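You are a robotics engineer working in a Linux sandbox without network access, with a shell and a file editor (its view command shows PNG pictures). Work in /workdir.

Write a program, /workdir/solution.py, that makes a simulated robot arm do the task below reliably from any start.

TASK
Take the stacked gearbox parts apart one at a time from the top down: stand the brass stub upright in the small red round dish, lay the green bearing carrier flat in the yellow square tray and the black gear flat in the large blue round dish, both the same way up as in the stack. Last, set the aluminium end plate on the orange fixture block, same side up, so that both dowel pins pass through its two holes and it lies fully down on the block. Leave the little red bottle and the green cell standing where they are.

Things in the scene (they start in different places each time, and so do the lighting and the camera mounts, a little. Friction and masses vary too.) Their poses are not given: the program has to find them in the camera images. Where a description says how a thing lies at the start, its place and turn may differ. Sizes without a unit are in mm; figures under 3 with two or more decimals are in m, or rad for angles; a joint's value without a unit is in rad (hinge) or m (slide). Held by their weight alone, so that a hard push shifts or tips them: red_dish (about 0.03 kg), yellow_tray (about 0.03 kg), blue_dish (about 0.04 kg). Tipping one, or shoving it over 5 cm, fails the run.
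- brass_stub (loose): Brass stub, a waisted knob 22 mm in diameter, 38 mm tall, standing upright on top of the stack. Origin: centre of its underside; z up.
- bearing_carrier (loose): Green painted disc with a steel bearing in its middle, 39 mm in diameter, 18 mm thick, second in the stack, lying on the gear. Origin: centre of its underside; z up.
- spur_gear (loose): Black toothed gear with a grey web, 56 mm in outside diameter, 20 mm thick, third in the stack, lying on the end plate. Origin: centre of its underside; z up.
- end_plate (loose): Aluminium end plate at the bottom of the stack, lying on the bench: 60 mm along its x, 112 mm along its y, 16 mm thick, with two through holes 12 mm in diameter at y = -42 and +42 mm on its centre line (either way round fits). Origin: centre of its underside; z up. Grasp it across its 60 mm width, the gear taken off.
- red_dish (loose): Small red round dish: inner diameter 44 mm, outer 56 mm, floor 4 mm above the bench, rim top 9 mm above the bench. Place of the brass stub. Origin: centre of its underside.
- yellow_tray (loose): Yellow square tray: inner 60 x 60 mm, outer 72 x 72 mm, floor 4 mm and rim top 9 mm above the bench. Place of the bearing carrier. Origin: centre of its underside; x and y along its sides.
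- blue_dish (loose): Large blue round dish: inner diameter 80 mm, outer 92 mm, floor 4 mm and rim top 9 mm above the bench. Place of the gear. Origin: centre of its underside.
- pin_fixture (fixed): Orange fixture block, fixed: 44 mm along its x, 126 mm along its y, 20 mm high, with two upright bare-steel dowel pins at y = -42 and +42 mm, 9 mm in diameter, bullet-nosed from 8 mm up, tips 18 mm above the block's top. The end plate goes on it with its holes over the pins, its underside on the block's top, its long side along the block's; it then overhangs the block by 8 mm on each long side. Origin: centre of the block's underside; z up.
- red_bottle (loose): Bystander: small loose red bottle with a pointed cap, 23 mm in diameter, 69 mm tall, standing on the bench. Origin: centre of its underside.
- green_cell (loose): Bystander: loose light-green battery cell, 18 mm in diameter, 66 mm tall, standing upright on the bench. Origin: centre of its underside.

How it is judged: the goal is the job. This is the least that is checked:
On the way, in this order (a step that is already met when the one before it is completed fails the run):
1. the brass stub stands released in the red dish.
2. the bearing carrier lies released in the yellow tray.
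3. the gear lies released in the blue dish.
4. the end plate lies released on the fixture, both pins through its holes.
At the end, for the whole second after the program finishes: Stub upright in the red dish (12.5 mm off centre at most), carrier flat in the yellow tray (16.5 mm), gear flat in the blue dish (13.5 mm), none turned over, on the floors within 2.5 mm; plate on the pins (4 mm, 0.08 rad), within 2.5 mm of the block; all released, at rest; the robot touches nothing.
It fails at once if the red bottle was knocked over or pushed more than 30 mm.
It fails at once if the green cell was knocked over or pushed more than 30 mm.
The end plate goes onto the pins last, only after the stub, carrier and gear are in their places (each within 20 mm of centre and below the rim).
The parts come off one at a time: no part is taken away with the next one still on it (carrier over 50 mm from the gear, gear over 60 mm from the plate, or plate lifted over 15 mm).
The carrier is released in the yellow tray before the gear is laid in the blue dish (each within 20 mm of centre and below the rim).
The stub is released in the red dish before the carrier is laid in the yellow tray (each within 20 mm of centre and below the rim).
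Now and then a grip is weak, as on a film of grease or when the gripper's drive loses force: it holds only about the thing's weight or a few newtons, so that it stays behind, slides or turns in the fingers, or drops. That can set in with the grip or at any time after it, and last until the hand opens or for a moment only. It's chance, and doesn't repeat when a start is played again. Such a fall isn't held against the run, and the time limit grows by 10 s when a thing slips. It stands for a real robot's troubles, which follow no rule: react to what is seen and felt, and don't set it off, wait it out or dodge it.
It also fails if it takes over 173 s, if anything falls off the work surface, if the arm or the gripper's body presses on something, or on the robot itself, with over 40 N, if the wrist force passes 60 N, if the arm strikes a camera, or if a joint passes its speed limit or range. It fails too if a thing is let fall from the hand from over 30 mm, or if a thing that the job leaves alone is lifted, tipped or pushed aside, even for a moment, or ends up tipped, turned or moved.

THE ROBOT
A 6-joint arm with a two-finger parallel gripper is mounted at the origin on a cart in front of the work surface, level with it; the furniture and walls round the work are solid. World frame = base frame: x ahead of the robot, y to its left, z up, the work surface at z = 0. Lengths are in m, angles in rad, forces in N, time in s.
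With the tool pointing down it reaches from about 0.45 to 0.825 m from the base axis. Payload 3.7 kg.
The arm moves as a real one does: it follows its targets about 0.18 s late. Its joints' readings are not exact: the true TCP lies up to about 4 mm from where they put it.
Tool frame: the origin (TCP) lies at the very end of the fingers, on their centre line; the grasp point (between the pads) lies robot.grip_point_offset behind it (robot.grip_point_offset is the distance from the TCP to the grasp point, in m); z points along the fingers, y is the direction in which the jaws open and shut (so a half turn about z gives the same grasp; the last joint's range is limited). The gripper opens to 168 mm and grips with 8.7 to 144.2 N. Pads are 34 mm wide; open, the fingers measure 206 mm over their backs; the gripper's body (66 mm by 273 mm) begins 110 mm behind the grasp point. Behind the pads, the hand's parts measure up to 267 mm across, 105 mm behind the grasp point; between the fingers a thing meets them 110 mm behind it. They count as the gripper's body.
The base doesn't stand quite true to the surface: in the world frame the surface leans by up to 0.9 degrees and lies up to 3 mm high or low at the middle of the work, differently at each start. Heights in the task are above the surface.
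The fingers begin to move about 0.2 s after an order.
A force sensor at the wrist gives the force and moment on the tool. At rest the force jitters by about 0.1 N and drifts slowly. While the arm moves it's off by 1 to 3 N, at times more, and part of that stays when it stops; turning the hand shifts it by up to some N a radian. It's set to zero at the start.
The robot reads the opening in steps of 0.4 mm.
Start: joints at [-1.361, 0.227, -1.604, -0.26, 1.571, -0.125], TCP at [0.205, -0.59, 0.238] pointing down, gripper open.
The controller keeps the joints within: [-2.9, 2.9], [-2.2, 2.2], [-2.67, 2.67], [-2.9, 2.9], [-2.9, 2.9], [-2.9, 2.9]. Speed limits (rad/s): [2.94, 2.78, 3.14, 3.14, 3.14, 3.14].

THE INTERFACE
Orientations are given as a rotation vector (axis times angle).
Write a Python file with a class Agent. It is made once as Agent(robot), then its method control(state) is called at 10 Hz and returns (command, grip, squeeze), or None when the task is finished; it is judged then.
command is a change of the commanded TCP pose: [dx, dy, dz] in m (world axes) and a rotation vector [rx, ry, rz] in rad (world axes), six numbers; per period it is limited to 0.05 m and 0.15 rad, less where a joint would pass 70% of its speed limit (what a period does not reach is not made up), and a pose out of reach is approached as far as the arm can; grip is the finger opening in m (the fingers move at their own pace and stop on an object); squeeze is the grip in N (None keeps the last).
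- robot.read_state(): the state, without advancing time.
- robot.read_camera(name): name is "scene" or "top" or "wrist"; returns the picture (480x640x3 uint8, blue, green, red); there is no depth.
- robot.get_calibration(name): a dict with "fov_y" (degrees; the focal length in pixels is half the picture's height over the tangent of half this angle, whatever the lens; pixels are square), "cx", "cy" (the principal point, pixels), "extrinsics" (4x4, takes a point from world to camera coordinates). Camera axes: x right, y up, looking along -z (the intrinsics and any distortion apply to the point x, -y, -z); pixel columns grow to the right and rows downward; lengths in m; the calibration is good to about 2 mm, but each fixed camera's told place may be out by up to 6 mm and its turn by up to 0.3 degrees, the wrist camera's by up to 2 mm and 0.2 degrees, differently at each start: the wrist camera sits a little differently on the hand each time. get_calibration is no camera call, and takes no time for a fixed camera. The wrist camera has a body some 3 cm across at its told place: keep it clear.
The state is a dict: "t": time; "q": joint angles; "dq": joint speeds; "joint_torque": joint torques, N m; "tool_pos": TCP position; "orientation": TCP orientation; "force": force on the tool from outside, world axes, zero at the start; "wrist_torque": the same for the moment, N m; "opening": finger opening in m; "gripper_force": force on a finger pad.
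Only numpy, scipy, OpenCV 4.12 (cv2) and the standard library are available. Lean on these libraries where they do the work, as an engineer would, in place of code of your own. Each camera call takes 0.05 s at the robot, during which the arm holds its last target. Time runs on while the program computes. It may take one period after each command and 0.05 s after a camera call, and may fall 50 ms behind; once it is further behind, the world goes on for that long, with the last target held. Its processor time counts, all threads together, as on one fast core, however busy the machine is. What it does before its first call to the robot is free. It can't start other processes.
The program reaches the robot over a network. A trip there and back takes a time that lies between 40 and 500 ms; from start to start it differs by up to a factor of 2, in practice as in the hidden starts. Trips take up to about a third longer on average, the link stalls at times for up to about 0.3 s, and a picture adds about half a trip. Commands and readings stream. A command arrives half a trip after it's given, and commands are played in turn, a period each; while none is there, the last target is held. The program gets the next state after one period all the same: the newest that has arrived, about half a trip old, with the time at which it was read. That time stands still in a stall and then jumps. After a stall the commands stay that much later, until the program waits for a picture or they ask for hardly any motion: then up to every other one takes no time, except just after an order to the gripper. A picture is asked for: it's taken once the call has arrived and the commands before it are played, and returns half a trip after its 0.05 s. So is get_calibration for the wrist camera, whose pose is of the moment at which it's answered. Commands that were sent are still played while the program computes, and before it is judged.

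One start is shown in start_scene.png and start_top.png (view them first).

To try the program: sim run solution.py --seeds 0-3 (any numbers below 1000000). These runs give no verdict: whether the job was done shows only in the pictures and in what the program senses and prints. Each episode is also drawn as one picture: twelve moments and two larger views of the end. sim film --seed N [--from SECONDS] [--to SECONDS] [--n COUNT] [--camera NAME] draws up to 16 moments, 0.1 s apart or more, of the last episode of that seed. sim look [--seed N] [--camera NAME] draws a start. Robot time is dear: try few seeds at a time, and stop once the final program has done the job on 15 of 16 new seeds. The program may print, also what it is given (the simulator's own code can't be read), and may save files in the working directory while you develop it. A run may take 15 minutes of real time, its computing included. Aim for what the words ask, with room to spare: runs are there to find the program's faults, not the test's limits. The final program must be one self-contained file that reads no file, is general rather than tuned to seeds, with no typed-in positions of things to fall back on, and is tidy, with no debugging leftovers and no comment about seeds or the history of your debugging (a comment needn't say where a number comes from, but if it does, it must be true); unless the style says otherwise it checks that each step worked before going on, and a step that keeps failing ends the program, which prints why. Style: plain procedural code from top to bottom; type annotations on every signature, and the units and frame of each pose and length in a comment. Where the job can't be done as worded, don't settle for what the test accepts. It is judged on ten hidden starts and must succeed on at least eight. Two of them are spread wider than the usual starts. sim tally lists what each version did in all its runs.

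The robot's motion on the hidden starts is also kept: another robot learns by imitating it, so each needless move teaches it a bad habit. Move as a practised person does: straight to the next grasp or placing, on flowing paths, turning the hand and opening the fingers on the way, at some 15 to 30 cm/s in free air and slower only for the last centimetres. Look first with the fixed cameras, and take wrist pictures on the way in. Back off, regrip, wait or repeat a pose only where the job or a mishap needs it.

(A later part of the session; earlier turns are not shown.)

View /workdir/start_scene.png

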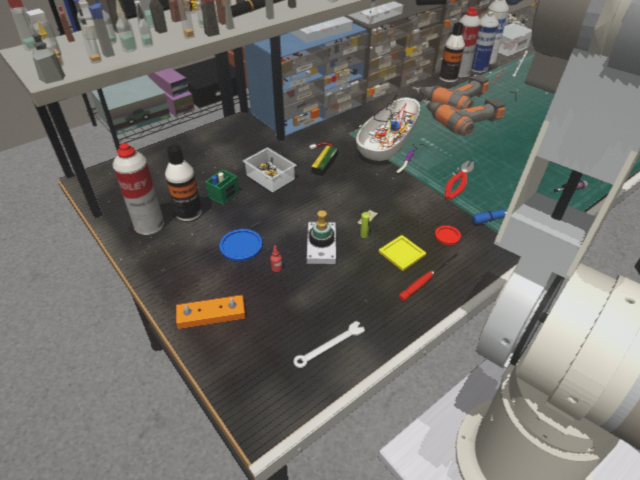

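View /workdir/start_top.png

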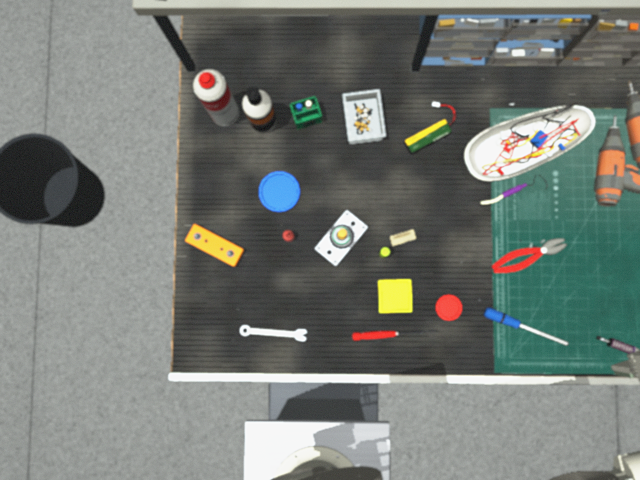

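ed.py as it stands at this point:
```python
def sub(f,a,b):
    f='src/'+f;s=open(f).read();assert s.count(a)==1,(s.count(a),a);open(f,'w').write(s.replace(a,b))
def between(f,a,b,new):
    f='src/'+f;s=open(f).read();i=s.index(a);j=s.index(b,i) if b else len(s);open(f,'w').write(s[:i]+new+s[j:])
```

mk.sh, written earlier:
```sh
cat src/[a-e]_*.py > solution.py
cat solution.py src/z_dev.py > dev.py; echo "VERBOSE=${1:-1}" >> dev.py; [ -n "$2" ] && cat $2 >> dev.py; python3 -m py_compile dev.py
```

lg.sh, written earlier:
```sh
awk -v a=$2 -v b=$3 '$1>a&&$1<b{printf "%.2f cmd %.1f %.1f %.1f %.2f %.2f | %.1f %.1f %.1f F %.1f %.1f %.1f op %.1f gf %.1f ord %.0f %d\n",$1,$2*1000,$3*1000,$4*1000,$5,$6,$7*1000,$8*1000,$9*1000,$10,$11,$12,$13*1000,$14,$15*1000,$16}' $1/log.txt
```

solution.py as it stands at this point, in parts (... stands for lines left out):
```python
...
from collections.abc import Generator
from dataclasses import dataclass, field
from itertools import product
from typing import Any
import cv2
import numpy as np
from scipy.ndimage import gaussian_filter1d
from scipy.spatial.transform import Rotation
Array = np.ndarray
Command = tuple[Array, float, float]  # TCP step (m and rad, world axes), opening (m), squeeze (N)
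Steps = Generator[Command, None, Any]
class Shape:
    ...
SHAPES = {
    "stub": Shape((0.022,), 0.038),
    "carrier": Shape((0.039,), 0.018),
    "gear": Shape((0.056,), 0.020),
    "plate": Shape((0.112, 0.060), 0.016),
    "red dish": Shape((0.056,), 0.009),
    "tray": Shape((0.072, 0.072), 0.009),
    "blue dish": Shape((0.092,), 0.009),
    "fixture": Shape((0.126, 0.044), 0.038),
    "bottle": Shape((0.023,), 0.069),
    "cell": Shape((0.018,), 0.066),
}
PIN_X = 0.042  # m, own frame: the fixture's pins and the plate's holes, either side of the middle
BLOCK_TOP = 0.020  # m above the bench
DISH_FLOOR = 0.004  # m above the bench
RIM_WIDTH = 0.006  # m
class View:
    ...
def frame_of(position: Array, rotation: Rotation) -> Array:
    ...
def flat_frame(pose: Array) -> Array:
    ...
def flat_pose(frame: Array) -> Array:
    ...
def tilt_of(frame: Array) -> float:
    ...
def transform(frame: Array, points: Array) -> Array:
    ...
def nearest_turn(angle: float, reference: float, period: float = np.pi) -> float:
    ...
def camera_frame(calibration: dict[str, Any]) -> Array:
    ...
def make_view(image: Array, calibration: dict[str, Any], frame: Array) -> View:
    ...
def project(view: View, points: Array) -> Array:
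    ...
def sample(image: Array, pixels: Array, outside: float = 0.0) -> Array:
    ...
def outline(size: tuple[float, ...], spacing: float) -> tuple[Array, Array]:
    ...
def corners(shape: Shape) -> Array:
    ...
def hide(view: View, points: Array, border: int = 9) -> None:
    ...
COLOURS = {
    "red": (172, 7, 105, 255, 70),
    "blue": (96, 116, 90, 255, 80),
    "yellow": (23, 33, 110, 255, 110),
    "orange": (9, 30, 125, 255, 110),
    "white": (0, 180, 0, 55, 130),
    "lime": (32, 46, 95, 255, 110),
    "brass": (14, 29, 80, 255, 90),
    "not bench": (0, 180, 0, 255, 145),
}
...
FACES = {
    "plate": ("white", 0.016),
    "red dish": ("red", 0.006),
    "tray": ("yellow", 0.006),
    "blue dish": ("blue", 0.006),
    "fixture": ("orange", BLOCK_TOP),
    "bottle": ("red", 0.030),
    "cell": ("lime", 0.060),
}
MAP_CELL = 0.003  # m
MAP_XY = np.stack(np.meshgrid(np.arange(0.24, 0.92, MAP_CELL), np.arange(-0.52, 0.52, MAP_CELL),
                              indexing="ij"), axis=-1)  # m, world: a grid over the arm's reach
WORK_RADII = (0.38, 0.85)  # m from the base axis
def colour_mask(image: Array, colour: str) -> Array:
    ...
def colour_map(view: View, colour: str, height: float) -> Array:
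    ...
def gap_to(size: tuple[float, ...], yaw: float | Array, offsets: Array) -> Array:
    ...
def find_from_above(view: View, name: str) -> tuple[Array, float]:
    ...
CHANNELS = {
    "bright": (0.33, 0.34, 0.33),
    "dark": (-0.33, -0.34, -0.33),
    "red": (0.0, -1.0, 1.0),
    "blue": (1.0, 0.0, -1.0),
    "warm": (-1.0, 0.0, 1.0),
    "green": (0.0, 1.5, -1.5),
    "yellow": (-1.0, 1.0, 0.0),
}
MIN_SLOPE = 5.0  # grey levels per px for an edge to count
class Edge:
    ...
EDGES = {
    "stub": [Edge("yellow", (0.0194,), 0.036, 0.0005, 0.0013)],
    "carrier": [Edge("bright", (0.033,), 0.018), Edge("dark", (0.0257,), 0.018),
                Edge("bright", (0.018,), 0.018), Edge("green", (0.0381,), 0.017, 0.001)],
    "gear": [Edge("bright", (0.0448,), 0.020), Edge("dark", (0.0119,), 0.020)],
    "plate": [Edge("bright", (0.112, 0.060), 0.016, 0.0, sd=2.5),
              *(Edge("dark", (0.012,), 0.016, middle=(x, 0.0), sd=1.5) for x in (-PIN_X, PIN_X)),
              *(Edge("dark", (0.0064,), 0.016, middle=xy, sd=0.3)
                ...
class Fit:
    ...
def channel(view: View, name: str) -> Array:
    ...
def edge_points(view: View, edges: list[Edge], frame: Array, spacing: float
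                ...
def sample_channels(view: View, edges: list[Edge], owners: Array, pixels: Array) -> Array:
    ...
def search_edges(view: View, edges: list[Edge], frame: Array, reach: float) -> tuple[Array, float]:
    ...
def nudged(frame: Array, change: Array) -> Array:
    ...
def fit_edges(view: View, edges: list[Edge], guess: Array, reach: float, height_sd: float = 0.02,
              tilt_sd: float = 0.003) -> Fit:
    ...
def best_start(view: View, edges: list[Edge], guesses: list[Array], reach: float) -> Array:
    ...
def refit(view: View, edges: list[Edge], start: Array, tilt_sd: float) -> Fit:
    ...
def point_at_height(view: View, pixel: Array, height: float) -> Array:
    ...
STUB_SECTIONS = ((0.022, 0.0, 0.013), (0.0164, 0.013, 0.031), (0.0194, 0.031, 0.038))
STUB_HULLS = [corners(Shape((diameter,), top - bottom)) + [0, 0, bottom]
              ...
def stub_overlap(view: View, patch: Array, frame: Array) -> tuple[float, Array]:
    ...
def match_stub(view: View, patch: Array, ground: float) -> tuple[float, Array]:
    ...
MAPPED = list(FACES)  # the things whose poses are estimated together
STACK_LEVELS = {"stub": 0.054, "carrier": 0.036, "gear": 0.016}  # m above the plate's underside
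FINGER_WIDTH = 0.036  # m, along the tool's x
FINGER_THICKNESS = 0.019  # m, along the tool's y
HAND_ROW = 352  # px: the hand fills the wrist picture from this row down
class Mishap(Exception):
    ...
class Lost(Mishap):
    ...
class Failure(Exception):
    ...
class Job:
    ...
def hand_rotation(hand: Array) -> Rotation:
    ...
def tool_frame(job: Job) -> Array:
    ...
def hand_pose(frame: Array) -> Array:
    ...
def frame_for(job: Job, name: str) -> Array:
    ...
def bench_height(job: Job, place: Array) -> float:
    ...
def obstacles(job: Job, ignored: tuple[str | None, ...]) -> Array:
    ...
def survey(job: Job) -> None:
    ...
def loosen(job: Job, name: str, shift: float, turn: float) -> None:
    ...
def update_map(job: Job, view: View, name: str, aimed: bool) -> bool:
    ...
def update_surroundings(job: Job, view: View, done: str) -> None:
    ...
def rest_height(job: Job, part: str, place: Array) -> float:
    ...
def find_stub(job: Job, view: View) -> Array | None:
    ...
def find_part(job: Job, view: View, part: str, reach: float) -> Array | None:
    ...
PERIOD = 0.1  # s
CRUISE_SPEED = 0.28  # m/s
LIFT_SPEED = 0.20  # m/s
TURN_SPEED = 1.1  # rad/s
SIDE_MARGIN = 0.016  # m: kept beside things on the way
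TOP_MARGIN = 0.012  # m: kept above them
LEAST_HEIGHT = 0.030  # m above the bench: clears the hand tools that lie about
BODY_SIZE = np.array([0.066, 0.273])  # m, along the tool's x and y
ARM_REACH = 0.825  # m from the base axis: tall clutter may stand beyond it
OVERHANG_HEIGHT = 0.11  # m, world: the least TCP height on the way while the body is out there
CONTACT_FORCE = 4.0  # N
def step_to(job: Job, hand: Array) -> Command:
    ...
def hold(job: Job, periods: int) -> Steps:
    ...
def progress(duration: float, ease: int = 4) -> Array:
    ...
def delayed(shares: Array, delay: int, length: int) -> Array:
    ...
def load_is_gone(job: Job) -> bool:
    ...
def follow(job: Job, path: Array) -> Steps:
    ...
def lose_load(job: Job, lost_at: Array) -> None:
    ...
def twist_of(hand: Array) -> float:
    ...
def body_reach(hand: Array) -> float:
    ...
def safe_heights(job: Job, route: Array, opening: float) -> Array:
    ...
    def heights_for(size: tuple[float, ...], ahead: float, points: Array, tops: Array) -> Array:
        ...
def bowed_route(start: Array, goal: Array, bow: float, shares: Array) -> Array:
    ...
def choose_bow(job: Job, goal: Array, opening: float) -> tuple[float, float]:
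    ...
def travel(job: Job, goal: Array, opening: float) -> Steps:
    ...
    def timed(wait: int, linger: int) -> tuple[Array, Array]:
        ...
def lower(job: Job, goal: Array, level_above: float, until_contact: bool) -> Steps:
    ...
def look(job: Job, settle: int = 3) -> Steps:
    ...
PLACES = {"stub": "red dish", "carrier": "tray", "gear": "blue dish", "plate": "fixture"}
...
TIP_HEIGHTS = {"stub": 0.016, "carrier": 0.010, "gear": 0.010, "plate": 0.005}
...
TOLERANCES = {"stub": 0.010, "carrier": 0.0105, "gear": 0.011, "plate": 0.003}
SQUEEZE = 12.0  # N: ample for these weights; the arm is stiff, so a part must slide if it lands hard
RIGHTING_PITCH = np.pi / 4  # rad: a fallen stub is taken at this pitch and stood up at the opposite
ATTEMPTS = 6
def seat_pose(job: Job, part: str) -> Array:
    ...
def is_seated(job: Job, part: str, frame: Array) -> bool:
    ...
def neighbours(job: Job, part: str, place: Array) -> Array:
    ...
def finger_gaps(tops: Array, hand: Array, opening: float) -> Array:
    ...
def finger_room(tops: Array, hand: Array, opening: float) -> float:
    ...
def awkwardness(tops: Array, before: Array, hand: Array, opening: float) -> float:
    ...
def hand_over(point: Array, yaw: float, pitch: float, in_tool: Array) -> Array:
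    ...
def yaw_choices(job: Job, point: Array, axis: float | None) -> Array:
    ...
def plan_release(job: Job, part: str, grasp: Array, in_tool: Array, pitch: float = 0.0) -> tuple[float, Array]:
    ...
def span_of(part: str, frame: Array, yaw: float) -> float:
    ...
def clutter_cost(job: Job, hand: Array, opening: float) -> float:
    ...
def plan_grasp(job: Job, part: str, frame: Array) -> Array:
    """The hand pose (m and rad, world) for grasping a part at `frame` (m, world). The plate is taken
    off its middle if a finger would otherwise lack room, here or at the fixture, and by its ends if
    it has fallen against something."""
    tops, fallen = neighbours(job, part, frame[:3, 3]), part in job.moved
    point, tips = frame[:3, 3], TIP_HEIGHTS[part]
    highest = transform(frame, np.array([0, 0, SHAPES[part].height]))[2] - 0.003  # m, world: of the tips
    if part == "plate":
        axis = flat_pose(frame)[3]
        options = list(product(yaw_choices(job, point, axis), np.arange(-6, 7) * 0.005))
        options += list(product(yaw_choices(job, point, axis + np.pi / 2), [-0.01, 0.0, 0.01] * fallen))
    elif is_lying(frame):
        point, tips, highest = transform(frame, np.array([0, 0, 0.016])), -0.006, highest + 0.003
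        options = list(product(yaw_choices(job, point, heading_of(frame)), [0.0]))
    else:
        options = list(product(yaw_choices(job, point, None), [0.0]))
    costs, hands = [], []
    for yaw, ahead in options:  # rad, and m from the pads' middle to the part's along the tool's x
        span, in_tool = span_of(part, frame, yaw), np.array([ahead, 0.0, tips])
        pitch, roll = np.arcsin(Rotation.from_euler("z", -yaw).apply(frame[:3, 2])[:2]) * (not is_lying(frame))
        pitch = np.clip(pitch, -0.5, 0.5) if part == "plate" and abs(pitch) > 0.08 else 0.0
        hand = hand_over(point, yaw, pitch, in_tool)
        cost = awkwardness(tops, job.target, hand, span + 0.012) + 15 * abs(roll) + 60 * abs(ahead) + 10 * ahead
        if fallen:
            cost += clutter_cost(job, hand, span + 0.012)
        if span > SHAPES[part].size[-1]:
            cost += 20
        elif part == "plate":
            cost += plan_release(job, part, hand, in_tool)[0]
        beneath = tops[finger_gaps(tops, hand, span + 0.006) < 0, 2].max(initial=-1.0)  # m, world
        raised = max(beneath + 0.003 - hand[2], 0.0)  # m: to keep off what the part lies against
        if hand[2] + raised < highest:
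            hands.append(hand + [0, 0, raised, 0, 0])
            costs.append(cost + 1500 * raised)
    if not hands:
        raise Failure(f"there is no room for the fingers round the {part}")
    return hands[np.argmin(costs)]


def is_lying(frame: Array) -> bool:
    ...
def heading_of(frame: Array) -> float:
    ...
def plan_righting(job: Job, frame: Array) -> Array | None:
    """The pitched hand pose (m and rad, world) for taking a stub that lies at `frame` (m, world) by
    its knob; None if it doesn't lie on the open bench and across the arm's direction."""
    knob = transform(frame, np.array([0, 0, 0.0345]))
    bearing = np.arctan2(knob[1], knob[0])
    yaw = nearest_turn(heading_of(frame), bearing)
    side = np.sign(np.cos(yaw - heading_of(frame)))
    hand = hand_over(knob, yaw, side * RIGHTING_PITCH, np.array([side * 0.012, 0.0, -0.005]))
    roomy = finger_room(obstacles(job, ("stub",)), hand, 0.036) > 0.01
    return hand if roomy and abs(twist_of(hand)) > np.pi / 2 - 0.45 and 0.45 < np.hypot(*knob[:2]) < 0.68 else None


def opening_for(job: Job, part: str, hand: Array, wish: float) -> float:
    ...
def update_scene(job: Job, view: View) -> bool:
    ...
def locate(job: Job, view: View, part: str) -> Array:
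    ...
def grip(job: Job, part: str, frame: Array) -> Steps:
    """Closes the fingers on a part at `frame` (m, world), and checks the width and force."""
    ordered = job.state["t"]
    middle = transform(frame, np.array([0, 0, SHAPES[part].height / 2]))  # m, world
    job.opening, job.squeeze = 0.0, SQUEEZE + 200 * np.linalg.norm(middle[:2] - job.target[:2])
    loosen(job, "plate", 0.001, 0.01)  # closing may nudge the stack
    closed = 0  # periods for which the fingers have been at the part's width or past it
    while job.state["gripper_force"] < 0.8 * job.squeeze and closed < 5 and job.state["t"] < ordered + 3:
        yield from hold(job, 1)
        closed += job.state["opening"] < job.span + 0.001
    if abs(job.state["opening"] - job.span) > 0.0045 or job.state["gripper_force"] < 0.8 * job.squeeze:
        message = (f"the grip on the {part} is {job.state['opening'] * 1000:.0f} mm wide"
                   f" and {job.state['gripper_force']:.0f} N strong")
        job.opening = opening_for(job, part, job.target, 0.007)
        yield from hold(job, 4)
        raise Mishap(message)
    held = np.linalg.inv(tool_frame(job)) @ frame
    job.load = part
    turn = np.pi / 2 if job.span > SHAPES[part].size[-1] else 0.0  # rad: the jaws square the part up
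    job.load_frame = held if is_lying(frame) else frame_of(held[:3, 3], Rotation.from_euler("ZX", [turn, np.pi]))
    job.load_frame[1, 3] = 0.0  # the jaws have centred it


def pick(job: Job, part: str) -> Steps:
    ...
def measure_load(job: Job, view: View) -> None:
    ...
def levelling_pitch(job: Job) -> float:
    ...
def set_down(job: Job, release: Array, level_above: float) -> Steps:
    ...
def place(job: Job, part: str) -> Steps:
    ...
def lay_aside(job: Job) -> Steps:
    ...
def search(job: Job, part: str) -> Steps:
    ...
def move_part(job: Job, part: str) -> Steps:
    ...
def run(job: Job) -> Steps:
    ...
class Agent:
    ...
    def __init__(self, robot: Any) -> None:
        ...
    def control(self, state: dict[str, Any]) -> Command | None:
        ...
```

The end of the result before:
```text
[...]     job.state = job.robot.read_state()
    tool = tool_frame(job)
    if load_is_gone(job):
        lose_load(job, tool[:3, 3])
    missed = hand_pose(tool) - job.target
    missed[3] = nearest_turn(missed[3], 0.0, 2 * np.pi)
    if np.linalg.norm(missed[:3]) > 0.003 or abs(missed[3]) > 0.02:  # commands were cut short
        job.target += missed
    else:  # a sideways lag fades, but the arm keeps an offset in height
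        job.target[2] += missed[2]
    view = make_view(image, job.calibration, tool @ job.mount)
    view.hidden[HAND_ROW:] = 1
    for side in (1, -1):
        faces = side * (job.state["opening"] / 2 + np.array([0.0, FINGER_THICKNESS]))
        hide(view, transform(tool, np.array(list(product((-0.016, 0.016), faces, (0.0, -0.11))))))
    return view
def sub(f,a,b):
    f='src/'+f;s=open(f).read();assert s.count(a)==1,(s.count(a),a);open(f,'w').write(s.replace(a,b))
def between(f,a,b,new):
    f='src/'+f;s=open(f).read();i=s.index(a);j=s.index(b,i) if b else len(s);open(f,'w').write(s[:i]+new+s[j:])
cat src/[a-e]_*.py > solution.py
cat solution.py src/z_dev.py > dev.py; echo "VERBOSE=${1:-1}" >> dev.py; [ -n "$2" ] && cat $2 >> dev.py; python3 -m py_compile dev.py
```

```bash
cd /workdir && python3 - <<'E'
from ed import *
sub('e_job.py','''        point, tips, highest = transform(frame, np.array([0, 0, 0.016])), -0.006, highest + 0.003
''','''        point, tips = transform(frame, np.array([0, 0, 0.016])), -0.004
        point[2] = max(point[2], bench_height(job, point) + SHAPES[part].size[0] / 2)
        highest = point[2]
''')
sub('e_job.py','np.array([side * 0.012, 0.0, -0.005])','np.array([side * 0.012, 0.0, -0.004])')
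between('e_job.py','    closed = 0  # periods','        message = (f"the grip','''    closed, holds = 0, False  # periods for which the fingers have been at the part's width or past it
    while not holds and closed < 5 and job.state["t"] < ordered + 3:
        yield from hold(job, 1)
        closed += job.state["opening"] < job.span + 0.001
        holds = abs(job.state["opening"] - job.span) < 0.0045 and job.state["gripper_force"] > 0.8 * job.squeeze
    if not holds:
''')
E
sh mk.sh 0 hook2.py; awk 'length>120' solution.py; grep -n '"stub": Shape\|def bench_height' -A3 solution.py; cat hook2.py; sim run dev.py --seeds 109
```

```text
32:    "stub": Shape((0.022,), 0.038),
33-    "carrier": Shape((0.039,), 0.018),
34-    "gear": Shape((0.056,), 0.020),
35-    "plate": Shape((0.112, 0.060), 0.016),
--
500:def bench_height(job: Job, place: Array) -> float:
501-    """The bench's height (m, world) at `place` (m, world x and y): a plane through the things."""
502-    design = np.column_stack([np.ones(len(MAPPED)), job.poses[:, :2] - place[:2]])
503-    return float(np.linalg.solve(design.T @ design + np.diag([0, 1e-3, 1e-3]), design.T @ job.poses[:, 2])[0])
def glide(job,goal,T):
    s=job.target.copy();yield from follow(job,s+progress(T)[:,None]*(np.array(goal)-s))
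_place=place;DONE=set()
def place(job,part):
    if part in DONE or part not in WHICH:
        yield from _place(job,part);return
    DONE.add(part);seat=seat_pose(job,part);g=job.target.copy() if part=='gear' else plan_release(job,part,job.target,job.load_frame[:3,3])[1];g[4]=0
    if part=='stub':
        tops=obstacles(job,('stub',));C=[np.array([r*np.cos(b),r*np.sin(b),.03,b+STUBYAW,.7]) for r in np.arange(.55,.66,.02) for b in np.arange(-.3,.3,.04)]
        g=C[np.argmax([finger_room(tops,c*[1,1,.5,1,1],.05) for c in C])];b=bench_height(job,g);g[2]=0
        low=transform(frame_of(g[:3],hand_rotation(g))@job.load_frame,corners(SHAPES[part]))[:,2].min();g[2]=b+max(.008-low,.03)
    elif part=='carrier': g[:3]=seat[:3]+[.028*np.cos(seat[3]),.028*np.sin(seat[3]),.025]
    elif part=='gear':
        p=flat_pose(frame_for(job,'plate'));g[:3]=p[:3]+[-.042*np.sin(p[3]),.042*np.cos(p[3]),.032]
    else:
        g=plan_release(job,part,job.target,job.load_frame[:3,3])[1]+[.004,.011,.022,.12,0]
    yield from travel(job,g+[0,0,.01,0,0],0);yield from glide(job,g,.8);yield from hold(job,4)
    job.load=None;job.opening=SHAPES[part].size[-1]+.02;yield from hold(job,10);P('staged',part)
    job.moved[part]=flat_frame(np.array([g[0]+.02,g[1]-.01,0,g[3]]));raise Lost('staged')
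WHICH=('plate');STUBYAW=.9
WHICH=('stub',);STUBYAW=-.7
_grip=grip;_lw=lower;T=[0]
def lower(job,goal,lv,uc):
    if not uc and job.span==.06 and not T[0]:
        T[0]=1;goal=goal+[0,0,.003,0,.22]
    return (yield from _lw(job,goal,lv,uc))
_ml=measure_load
def measure_load(job,view):
    _ml(job,view);P('load',job.load,job.load_frame[:3,3]*1000,round(levelling_pitch(job),3))
seed 109: ran (49.47 s, 1.08 s of it while the program computed)
  peaks (forces smoothed over 0.04 s; joint_speed as a share of its limit): {'wrist_N': 16.83, 'joint_speed': 0.66}
  printed:
    /workdir/dev.py:997: RuntimeWarning: invalid value encountered in arcsin
      pitch, roll = np.arcsin(Rotation.from_euler("z", -yaw).apply(frame[:3, 2])[:2]) * (not is_lying(frame))
    d/run_f7e4bf
    [  9.3] staged stub
    At 9.3 s staged.
    [ 19.1] lower stub touch True meas-goal -2.7 cmd-goal -3.0 [-0.1 -0.7  5.7]
    At 26.8 s the grip on the stub is 0 mm wide and 0 N strong.
    [ 36.3] lower stub touch True meas-goal -0.7 cmd-goal -2.3 [-1.4  0.6  7.3]
    At 41.8 s the grip on the stub is 16 mm wide and 13 N strong.
    At 48.0 s the grip on the stub is 17 mm wide and 13 N strong.
    Stopped: the stub isn't in its place after 6 attempts.
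seed 109 drawn, picture: /workdir/pics/film_28_109.png
1 run
```

View /workdir/pics/film_28_109.png

```bash
cd /workdir && sh lg.sh d/run_f7e4bf 10 49.5 | awk 'NR%3==0'; cat all.py show.py; ls d/run_f7e4bf
```

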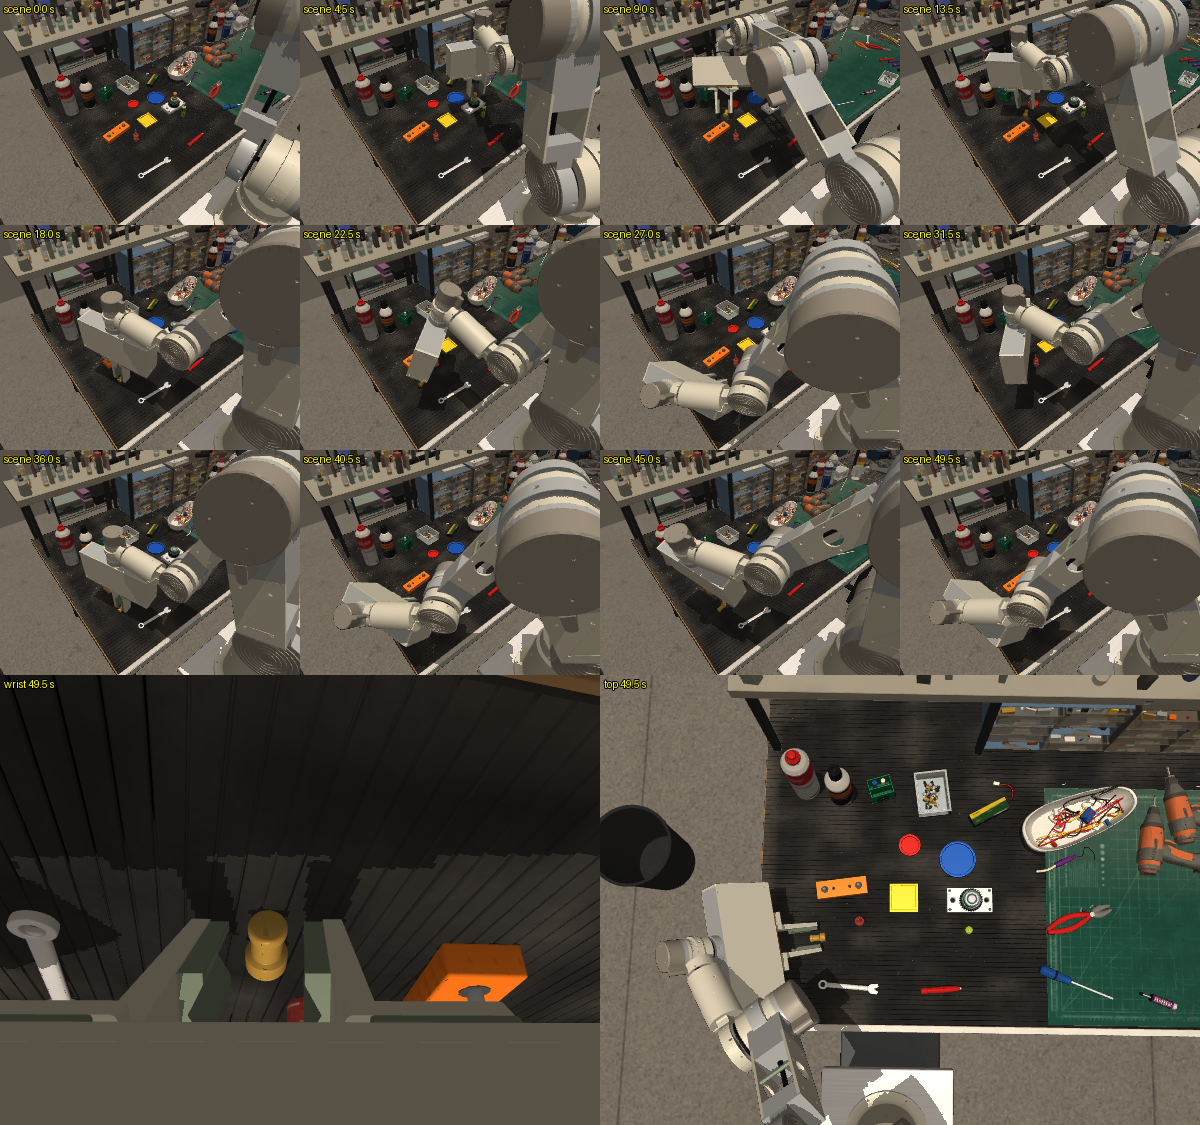

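```text
10.22 cmd 666.8 30.0 143.5 -0.65 0.07 | 657.1 34.7 109.9 F 0.1 -2.5 1.8 op 69.2 gf 0.0 ord 126 12
10.53 cmd 668.8 29.0 143.5 -0.66 0.00 | 667.0 31.4 145.0 F -1.0 -0.5 2.2 op 115.9 gf 0.0 ord 126 12
10.79 cmd 668.8 29.0 143.5 -0.66 0.00 | 668.8 30.4 145.5 F -1.2 -0.6 0.1 op 126.0 gf 0.0 ord 126 12
11.73 cmd 662.2 23.5 113.3 -0.71 0.00 | 669.0 28.5 142.7 F 0.1 -0.9 0.4 op 126.0 gf 0.0 ord 46 12
12.03 cmd 658.9 20.8 66.4 -0.73 0.00 | 666.8 26.9 131.4 F 0.2 0.1 0.9 op 110.3 gf 0.0 ord 46 12
12.33 cmd 658.9 20.8 63.7 -0.73 0.00 | 659.1 21.3 81.8 F -0.7 -0.5 -0.9 op 64.0 gf 0.0 ord 46 12
13.11 cmd 658.5 21.5 55.3 -0.73 0.00 | 659.1 20.3 63.4 F -0.3 -0.5 -0.1 op 45.6 gf 0.0 ord 46 12
13.42 cmd 658.3 21.7 26.0 -0.73 0.00 | 659.4 20.3 60.4 F 0.0 -0.8 0.3 op 45.6 gf 0.0 ord 46 12
13.72 cmd 658.3 21.7 11.3 -0.73 0.00 | 658.2 20.7 37.0 F -0.3 -0.7 0.3 op 45.6 gf 0.0 ord 46 12
14.02 cmd 658.3 21.7 11.3 -0.73 0.00 | 657.8 21.2 14.0 F -0.1 -0.9 -1.1 op 45.6 gf 0.0 ord 0 12
14.31 cmd 658.3 21.7 11.3 -0.73 0.00 | 658.7 21.2 10.9 F -0.4 -0.9 0.2 op 33.7 gf 0.0 ord 0 12
14.62 cmd 654.9 24.3 39.9 -0.69 0.00 | 658.9 21.2 10.8 F -1.3 -0.5 5.9 op 20.6 gf 12.7 ord 0 12
14.91 cmd 633.6 40.4 61.1 -0.40 0.00 | 655.9 21.8 17.0 F 0.0 -1.0 -2.0 op 20.6 gf 12.3 ord 0 12
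15.22 cmd 608.8 59.1 61.1 -0.07 0.00 | 647.0 31.1 56.7 F -0.5 -1.8 0.9 op 20.6 gf 12.3 ord 0 12
15.51 cmd 584.1 77.8 61.1 0.26 0.00 | 622.4 48.8 61.0 F 0.2 -1.2 -0.9 op 20.6 gf 12.3 ord 0 12
15.82 cmd 559.4 96.5 61.1 0.59 0.00 | 596.9 68.0 61.0 F 1.2 -1.2 -0.2 op 20.6 gf 12.3 ord 0 12
16.10 cmd 534.6 115.2 61.1 0.92 0.00 | 573.5 85.7 61.0 F 0.3 -1.5 -0.5 op 20.6 gf 12.3 ord 0 12
16.42 cmd 509.9 133.9 61.1 1.25 0.00 | 547.4 105.4 60.9 F -0.6 -0.3 -1.8 op 20.6 gf 12.3 ord 0 12
16.73 cmd 485.1 152.6 60.3 1.58 0.00 | 522.0 124.6 60.9 F 0.8 -1.0 0.6 op 20.6 gf 12.3 ord 0 12
16.99 cmd 463.2 169.1 46.6 1.87 0.00 | 500.1 141.3 60.9 F 1.9 -1.2 -1.0 op 20.6 gf 12.3 ord 0 12
17.29 cmd 458.6 172.6 41.1 1.93 0.00 | 476.3 159.9 55.9 F -0.4 -0.2 -0.9 op 20.6 gf 12.3 ord 0 12
17.62 cmd 458.6 172.6 38.0 1.93 0.00 | 460.2 171.5 42.7 F 0.3 0.2 -0.4 op 20.6 gf 12.3 ord 0 12
17.92 cmd 458.6 172.6 19.1 1.93 0.00 | 459.4 172.0 40.4 F 1.4 -0.6 0.2 op 20.6 gf 12.4 ord 0 12
18.20 cmd 458.6 172.6 11.6 1.93 0.00 | 459.0 172.1 28.1 F 2.0 0.5 0.1 op 20.6 gf 12.4 ord 0 12
18.52 cmd 458.6 172.6 10.1 1.93 0.00 | 458.0 172.0 12.1 F 1.3 -0.3 -0.5 op 20.6 gf 12.4 ord 0 12
18.81 cmd 458.6 172.6 8.1 1.93 0.00 | 459.0 172.2 10.1 F 0.9 -0.6 -0.4 op 20.6 gf 12.4 ord 0 12
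19.12 cmd 458.6 172.6 7.6 1.93 0.00 | 458.8 172.2 7.9 F 0.3 -0.5 5.2 op 20.6 gf 12.6 ord 36 12
19.43 cmd 458.6 172.6 7.6 1.93 0.00 | 459.9 172.5 7.7 F -0.4 -0.5 15.9 op 20.6 gf 13.0 ord 36 12
19.69 cmd 458.8 172.2 36.9 1.93 0.00 | 459.0 172.3 6.6 F 1.1 -0.3 0.0 op 35.2 gf 0.0 ord 46 12
20.02 cmd 458.8 171.9 62.5 1.93 0.00 | 455.6 171.6 13.0 F 1.0 -0.6 -2.4 op 35.9 gf 0.0 ord 46 12
20.32 cmd 458.8 171.9 62.5 1.93 0.00 | 459.8 172.4 54.9 F 1.4 -0.4 2.4 op 45.6 gf 0.0 ord 46 12
21.06 cmd 458.8 172.3 83.7 1.81 -0.03 | 458.8 171.5 61.0 F 0.8 -0.1 0.0 op 46.0 gf 0.0 ord 46 12
21.35 cmd 458.8 173.1 93.2 1.49 -0.11 | 457.7 171.7 69.4 F 1.4 -0.4 -0.7 op 46.0 gf 0.0 ord 46 12
21.64 cmd 458.8 173.9 93.2 1.16 -0.20 | 461.6 172.8 95.5 F 1.3 0.4 0.9 op 46.0 gf 0.0 ord 46 12
21.95 cmd 458.7 174.8 93.2 0.83 -0.28 | 460.7 172.9 96.3 F 1.6 -1.0 -0.2 op 46.0 gf 0.0 ord 46 12
22.24 cmd 458.7 175.7 93.2 0.50 -0.36 | 461.8 173.5 97.4 F 0.9 -1.7 0.1 op 46.0 gf 0.0 ord 46 12
22.56 cmd 458.6 176.5 93.2 0.17 -0.45 | 462.5 174.0 97.4 F 1.3 -1.9 -0.7 op 46.0 gf 0.0 ord 46 12
22.86 cmd 458.6 177.4 93.2 -0.16 -0.53 | 465.9 176.4 95.4 F 0.2 -2.2 -0.2 op 46.0 gf 0.0 ord 46 12
23.14 cmd 458.6 178.2 93.2 -0.49 -0.62 | 465.2 177.8 92.0 F -0.2 -1.3 -0.4 op 46.0 gf 0.0 ord 46 12
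23.43 cmd 458.5 179.1 93.2 -0.82 -0.70 | 464.6 178.9 90.8 F -1.0 -0.9 0.8 op 46.0 gf 0.0 ord 46 12
23.77 cmd 458.5 179.8 93.2 -1.10 -0.77 | 464.8 180.8 90.2 F -0.2 -0.1 1.3 op 46.0 gf 0.0 ord 46 12
24.06 cmd 458.5 179.9 93.2 -1.15 -0.79 | 466.7 183.6 92.8 F -0.3 1.2 -0.2 op 46.0 gf 0.0 ord 46 12
24.33 cmd 458.5 179.9 90.2 -1.15 -0.79 | 466.6 183.3 95.2 F -0.5 0.5 -0.7 op 46.0 gf 0.0 ord 46 12
24.66 cmd 458.5 179.9 63.2 -1.15 -0.79 | 465.0 182.0 93.9 F 0.1 -0.0 0.4 op 46.0 gf 0.0 ord 46 12
24.96 cmd 458.5 179.9 31.8 -1.15 -0.79 | 465.7 182.8 80.0 F 0.6 -0.4 0.4 op 46.0 gf 0.0 ord 46 12
25.25 cmd 458.5 179.9 19.6 -1.15 -0.79 | 464.6 181.9 46.6 F -0.9 0.6 -0.7 op 46.0 gf 0.0 ord 46 12
25.54 cmd 458.5 179.9 19.6 -1.15 -0.79 | 464.3 181.7 23.9 F -0.6 0.1 -0.5 op 46.0 gf 0.0 ord 0 12
25.86 cmd 458.5 179.9 19.6 -1.15 -0.79 | 465.0 182.2 21.0 F 0.2 0.0 -0.1 op 34.0 gf 0.0 ord 0 12
26.16 cmd 458.5 179.9 19.6 -1.15 -0.79 | 464.8 182.1 20.4 F -0.1 -0.1 0.2 op 0.4 gf 0.0 ord 0 12
26.46 cmd 458.5 179.9 19.6 -1.15 -0.79 | 464.8 182.2 20.3 F 0.2 -0.1 0.1 op 0.4 gf 0.0 ord 36 12
26.76 cmd 458.5 179.9 22.4 -1.15 -0.79 | 464.9 182.2 20.3 F -0.2 -0.0 0.2 op 1.1 gf 0.0 ord 36 12
27.05 cmd 458.5 179.9 67.6 -1.15 -0.79 | 464.9 182.2 20.3 F -0.1 -0.1 0.1 op 34.8 gf 0.0 ord 36 12
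27.36 cmd 458.9 179.0 85.2 -1.15 -0.67 | 464.2 181.7 42.0 F -0.6 1.0 -1.0 op 35.9 gf 0.0 ord 46 12
27.65 cmd 460.1 176.3 85.2 -1.15 -0.35 | 466.7 185.0 82.8 F -0.5 1.0 0.6 op 36.3 gf 0.0 ord 46 12
27.97 cmd 461.2 173.9 82.4 -1.15 -0.06 | 465.1 180.6 85.1 F -0.8 0.8 -0.2 op 46.0 gf 0.0 ord 46 12
28.26 cmd 461.4 173.4 79.6 -1.15 0.00 | 467.9 176.8 86.1 F -0.1 -0.1 0.1 op 46.0 gf 0.0 ord 46 12
28.56 cmd 461.4 173.4 79.6 -1.15 0.00 | 469.0 173.9 82.2 F -0.3 -1.0 -0.7 op 46.0 gf 0.0 ord 46 12
29.24 cmd 466.8 175.8 80.3 -1.03 0.00 | 467.7 175.7 80.3 F -0.3 -0.2 0.0 op 46.0 gf 0.0 ord 46 12
29.55 cmd 464.8 174.5 80.3 -0.71 0.00 | 467.8 175.5 80.3 F -0.2 -0.6 0.1 op 46.0 gf 0.0 ord 46 12
29.85 cmd 462.8 173.1 80.3 -0.38 0.00 | 466.7 174.8 80.4 F -0.7 -2.2 1.1 op 46.0 gf 0.0 ord 46 12
30.14 cmd 460.8 171.8 80.3 -0.05 0.00 | 464.6 173.7 80.3 F 0.7 -1.1 -0.0 op 46.0 gf 0.0 ord 46 12
30.43 cmd 458.7 170.5 80.3 0.28 0.00 | 462.3 172.4 80.0 F -0.1 -1.2 0.8 op 46.0 gf 0.0 ord 46 12
30.75 cmd 456.7 169.1 76.5 0.61 0.00 | 460.2 171.0 80.0 F 0.6 -1.6 0.4 op 46.0 gf 0.0 ord 46 12
31.04 cmd 454.7 167.8 59.6 0.93 0.00 | 458.5 169.9 79.8 F -0.0 -1.8 -0.1 op 46.0 gf 0.0 ord 46 12
31.36 cmd 454.0 167.4 52.6 1.05 0.00 | 457.1 168.6 69.7 F -0.1 -0.4 -0.5 op 46.0 gf 0.0 ord 46 12
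31.64 cmd 454.0 167.4 49.6 1.05 0.00 | 454.8 167.5 55.3 F 0.5 -0.8 0.0 op 46.0 gf 0.0 ord 46 12
31.95 cmd 454.0 167.4 24.4 1.05 0.00 | 454.9 167.1 53.1 F 0.2 -0.8 0.7 op 46.0 gf 0.0 ord 46 12
32.25 cmd 454.0 167.4 5.6 1.05 0.00 | 455.1 166.9 40.2 F 1.0 -0.9 0.3 op 46.0 gf 0.0 ord 46 12
32.55 cmd 454.0 167.4 5.6 1.05 0.00 | 453.3 166.6 13.0 F -0.4 -1.7 -0.1 op 46.0 gf 0.0 ord 0 12
32.84 cmd 454.0 167.4 5.6 1.05 0.00 | 454.3 166.7 5.9 F 1.3 -0.7 1.4 op 37.4 gf 0.0 ord 0 12
33.14 cmd 454.1 167.4 17.1 1.06 0.00 | 454.9 166.8 6.2 F 0.9 -0.8 1.5 op 20.9 gf 12.6 ord 0 12
33.45 cmd 455.2 168.7 36.8 1.27 0.00 | 453.7 166.6 6.4 F 1.7 -1.0 -0.9 op 20.9 gf 12.6 ord 0 12
33.75 cmd 456.9 170.6 36.8 1.60 0.00 | 455.0 166.8 30.3 F -0.4 -1.0 0.6 op 20.9 gf 12.6 ord 0 12
34.05 cmd 458.3 172.3 36.8 1.88 0.00 | 456.4 168.2 37.4 F -0.2 -0.4 -0.7 op 20.9 gf 12.6 ord 0 12
34.35 cmd 458.6 172.6 36.8 1.93 0.00 | 458.0 170.1 37.6 F 2.1 -0.5 -0.6 op 20.9 gf 12.6 ord 0 12
34.66 cmd 458.6 172.6 33.8 1.93 0.00 | 458.9 171.2 37.6 F 1.5 -1.0 -0.7 op 20.9 gf 12.6 ord 0 12
34.95 cmd 458.6 172.6 15.0 1.93 0.00 | 458.8 171.8 36.7 F 1.1 -0.3 0.1 op 20.9 gf 12.6 ord 0 12
35.25 cmd 458.6 172.6 7.8 1.93 0.00 | 459.7 172.1 25.4 F 0.9 -0.5 -0.1 op 20.9 gf 12.6 ord 0 12
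35.53 cmd 458.6 172.6 6.8 1.93 0.00 | 458.2 171.8 10.1 F 1.6 -0.6 -0.4 op 20.9 gf 12.6 ord 0 12
35.84 cmd 458.6 172.6 5.5 1.93 0.00 | 459.2 172.0 7.5 F 1.3 -0.1 -0.2 op 20.9 gf 12.6 ord 0 12
36.14 cmd 458.6 172.6 4.6 1.93 0.00 | 459.1 172.0 6.6 F 1.2 -0.2 -0.1 op 20.9 gf 12.6 ord 0 12
36.45 cmd 458.6 172.6 4.6 1.93 0.00 | 459.8 172.1 6.0 F -0.5 -0.7 12.2 op 20.9 gf 12.6 ord 36 12
36.74 cmd 458.6 172.6 17.3 1.93 0.00 | 459.5 172.1 5.2 F 1.3 -0.6 0.4 op 29.6 gf 0.0 ord 36 12
37.04 cmd 458.6 172.7 55.7 1.93 0.00 | 457.7 171.8 4.6 F 1.0 -0.3 -1.2 op 35.9 gf 0.0 ord 46 12
37.35 cmd 458.6 172.7 57.5 1.93 0.00 | 458.1 171.8 37.4 F 1.9 -0.7 1.3 op 43.8 gf 0.0 ord 46 12
38.11 cmd 458.5 173.2 67.9 1.93 0.05 | 458.6 171.9 57.0 F 0.9 -0.4 0.0 op 46.0 gf 0.0 ord 46 12
38.40 cmd 458.5 176.7 89.8 1.91 0.33 | 458.4 171.2 59.8 F 1.1 -1.0 -0.2 op 46.0 gf 0.0 ord 46 12
38.70 cmd 458.4 180.6 89.8 1.89 0.65 | 460.2 172.6 86.1 F 0.9 -2.4 2.3 op 46.0 gf 0.0 ord 46 12
39.00 cmd 458.4 182.2 89.8 1.89 0.78 | 458.1 178.1 91.2 F 1.0 0.2 1.3 op 46.0 gf 0.0 ord 46 12
39.29 cmd 458.4 182.2 89.8 1.88 0.79 | 457.7 182.9 90.6 F 0.7 0.6 -0.8 op 46.0 gf 0.0 ord 46 12
39.61 cmd 458.4 182.2 71.8 1.88 0.79 | 459.1 181.6 92.1 F 1.0 -0.1 0.2 op 46.0 gf 0.0 ord 46 12
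39.90 cmd 458.4 182.2 36.6 1.88 0.79 | 460.1 182.1 85.6 F 1.9 0.6 0.7 op 46.0 gf 0.0 ord 46 12
40.18 cmd 458.4 182.2 15.6 1.88 0.79 | 459.0 181.6 56.5 F 0.8 0.1 0.8 op 46.0 gf 0.0 ord 46 12
40.49 cmd 458.4 182.2 14.6 1.88 0.79 | 458.3 181.1 25.8 F 1.1 0.3 -0.1 op 46.0 gf 0.0 ord 0 12
40.80 cmd 458.4 182.2 14.6 1.88 0.79 | 458.8 181.6 16.7 F 1.2 -0.3 -0.4 op 45.2 gf 0.0 ord 0 12
41.10 cmd 458.4 182.2 14.6 1.88 0.79 | 459.2 181.8 16.7 F 0.5 0.1 2.9 op 16.5 gf 12.8 ord 0 12
41.31 cmd 458.4 182.2 14.6 1.88 0.79 | 459.2 181.7 16.5 F 0.6 0.8 5.2 op 16.5 gf 12.9 ord 36 12
41.70 cmd 458.4 182.2 14.6 1.88 0.79 | 459.2 181.7 16.5 F 0.6 1.0 5.8 op 16.5 gf 12.9 ord 36 12
42.00 cmd 458.4 182.2 44.6 1.88 0.79 | 458.8 181.5 16.0 F 1.0 -0.0 0.5 op 34.0 gf 0.0 ord 36 12
42.30 cmd 458.6 181.9 79.4 1.88 0.74 | 457.2 180.5 20.7 F 1.6 0.3 -1.5 op 35.9 gf 0.0 ord 46 12
42.60 cmd 459.3 179.4 80.1 1.88 0.46 | 458.7 182.4 64.8 F 1.7 -0.2 0.4 op 35.9 gf 0.0 ord 46 12
42.90 cmd 460.3 176.6 79.4 1.88 0.13 | 457.8 182.2 80.0 F 1.0 1.0 -0.0 op 45.6 gf 0.0 ord 46 12
43.20 cmd 460.6 175.4 74.6 1.88 0.00 | 458.4 177.7 80.4 F 1.4 -0.5 0.7 op 46.0 gf 0.0 ord 46 12
43.50 cmd 460.6 175.4 74.6 1.88 0.00 | 461.1 173.6 79.0 F 1.0 -1.1 -0.1 op 46.0 gf 0.0 ord 46 12
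44.28 cmd 460.6 175.8 81.4 1.88 0.05 | 460.9 174.9 76.1 F 1.2 -0.7 0.4 op 46.0 gf 0.0 ord 46 12
44.58 cmd 460.6 178.1 86.6 1.84 0.33 | 460.2 173.4 76.2 F 1.1 -1.5 -0.1 op 46.0 gf 0.0 ord 46 12
44.88 cmd 460.5 180.7 86.6 1.80 0.65 | 461.3 174.1 85.6 F 1.0 -0.4 1.3 op 46.0 gf 0.0 ord 46 12
45.18 cmd 460.5 181.8 86.6 1.78 0.78 | 459.3 178.1 85.0 F 0.5 -0.3 -0.0 op 46.0 gf 0.0 ord 46 12
45.48 cmd 460.5 181.8 86.6 1.78 0.79 | 459.3 182.0 84.5 F 0.2 1.0 -1.0 op 46.0 gf 0.0 ord 46 12
45.78 cmd 460.5 181.8 68.6 1.78 0.79 | 460.8 181.1 86.6 F 1.2 -0.2 0.2 op 46.0 gf 0.0 ord 46 12
46.08 cmd 460.5 181.8 34.3 1.78 0.79 | 462.1 181.6 81.2 F 2.0 -0.2 1.4 op 46.0 gf 0.0 ord 46 12
46.38 cmd 460.5 181.8 14.7 1.78 0.79 | 460.8 181.0 49.7 F 1.2 -0.4 -0.5 op 46.0 gf 0.0 ord 46 12
46.68 cmd 460.5 181.8 14.6 1.78 0.79 | 460.5 180.8 22.2 F 0.4 -0.1 -1.0 op 46.0 gf 0.0 ord 0 12
46.98 cmd 460.5 181.8 14.6 1.78 0.79 | 461.0 181.3 15.1 F 1.6 -0.1 0.4 op 45.2 gf 0.0 ord 0 12
47.27 cmd 460.5 181.8 14.6 1.78 0.79 | 461.3 181.4 15.0 F 1.0 0.6 2.5 op 17.2 gf 12.8 ord 0 12
47.58 cmd 460.5 181.8 14.6 1.78 0.79 | 461.3 181.3 14.9 F 1.2 1.3 5.8 op 17.2 gf 12.9 ord 36 12
47.88 cmd 460.5 181.8 14.6 1.78 0.79 | 461.3 181.3 14.9 F 1.2 1.4 6.0 op 17.2 gf 12.9 ord 36 12
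from tools import *
r=sys.argv[1] if sys.argv[1]!='-' else last();ids=[int(a) for a in sys.argv[2:]] or range(len(glob.glob(r+'/p*.pkl')));I=[]
for i in ids:
    v,d=load(r,i);im=cv2.resize(v.image[40:390,90:490],None,fx=1,fy=1);cv2.putText(im,f"{i} t={d['state']['t']:.1f}",(5,20),0,.6,(0,255,0),2);I.append(im)
grid(I,5)
from tools import *
run=sys.argv[1] if len(sys.argv)>1 and sys.argv[1]!='-' else last()
R=pickle.load(open(run+'/rec.pkl','rb'));I=[]
ids=[int(a) for a in sys.argv[2:]] or range(len(R['pics']))
for i in ids:
    v,d=load(run,i);k=2;im=cv2.resize(v.image[110:390,150:450],None,fx=k,fy=k,interpolation=cv2.INTER_CUBIC)
    for j,n,g,f,su,se in R['fits']:
        if j==i and n in EDGES:
            P,_,_=edge_points(v,EDGES[n],f,0.003);u=project(v,transform(f,P));h=sample(v.hidden,u[None],1)[0]
            for p,hh in zip(u,h): cv2.circle(im,tuple(np.round(((p-[150,110])*k+.5)*16).astype(int)),16,(255,255,0) if hh else (255,0,255),-1,cv2.LINE_AA,4)
    cv2.putText(im,str(i),(5,20),0,.7,(0,255,0),2);I.append(im)
grid(I,3 if len(I)<10 else 4)
log.txt
p0.pkl
p1.pkl
p2.pkl
p3.pkl
p4.pkl
p5.pkl
p6.pkl
rec.pkl
```

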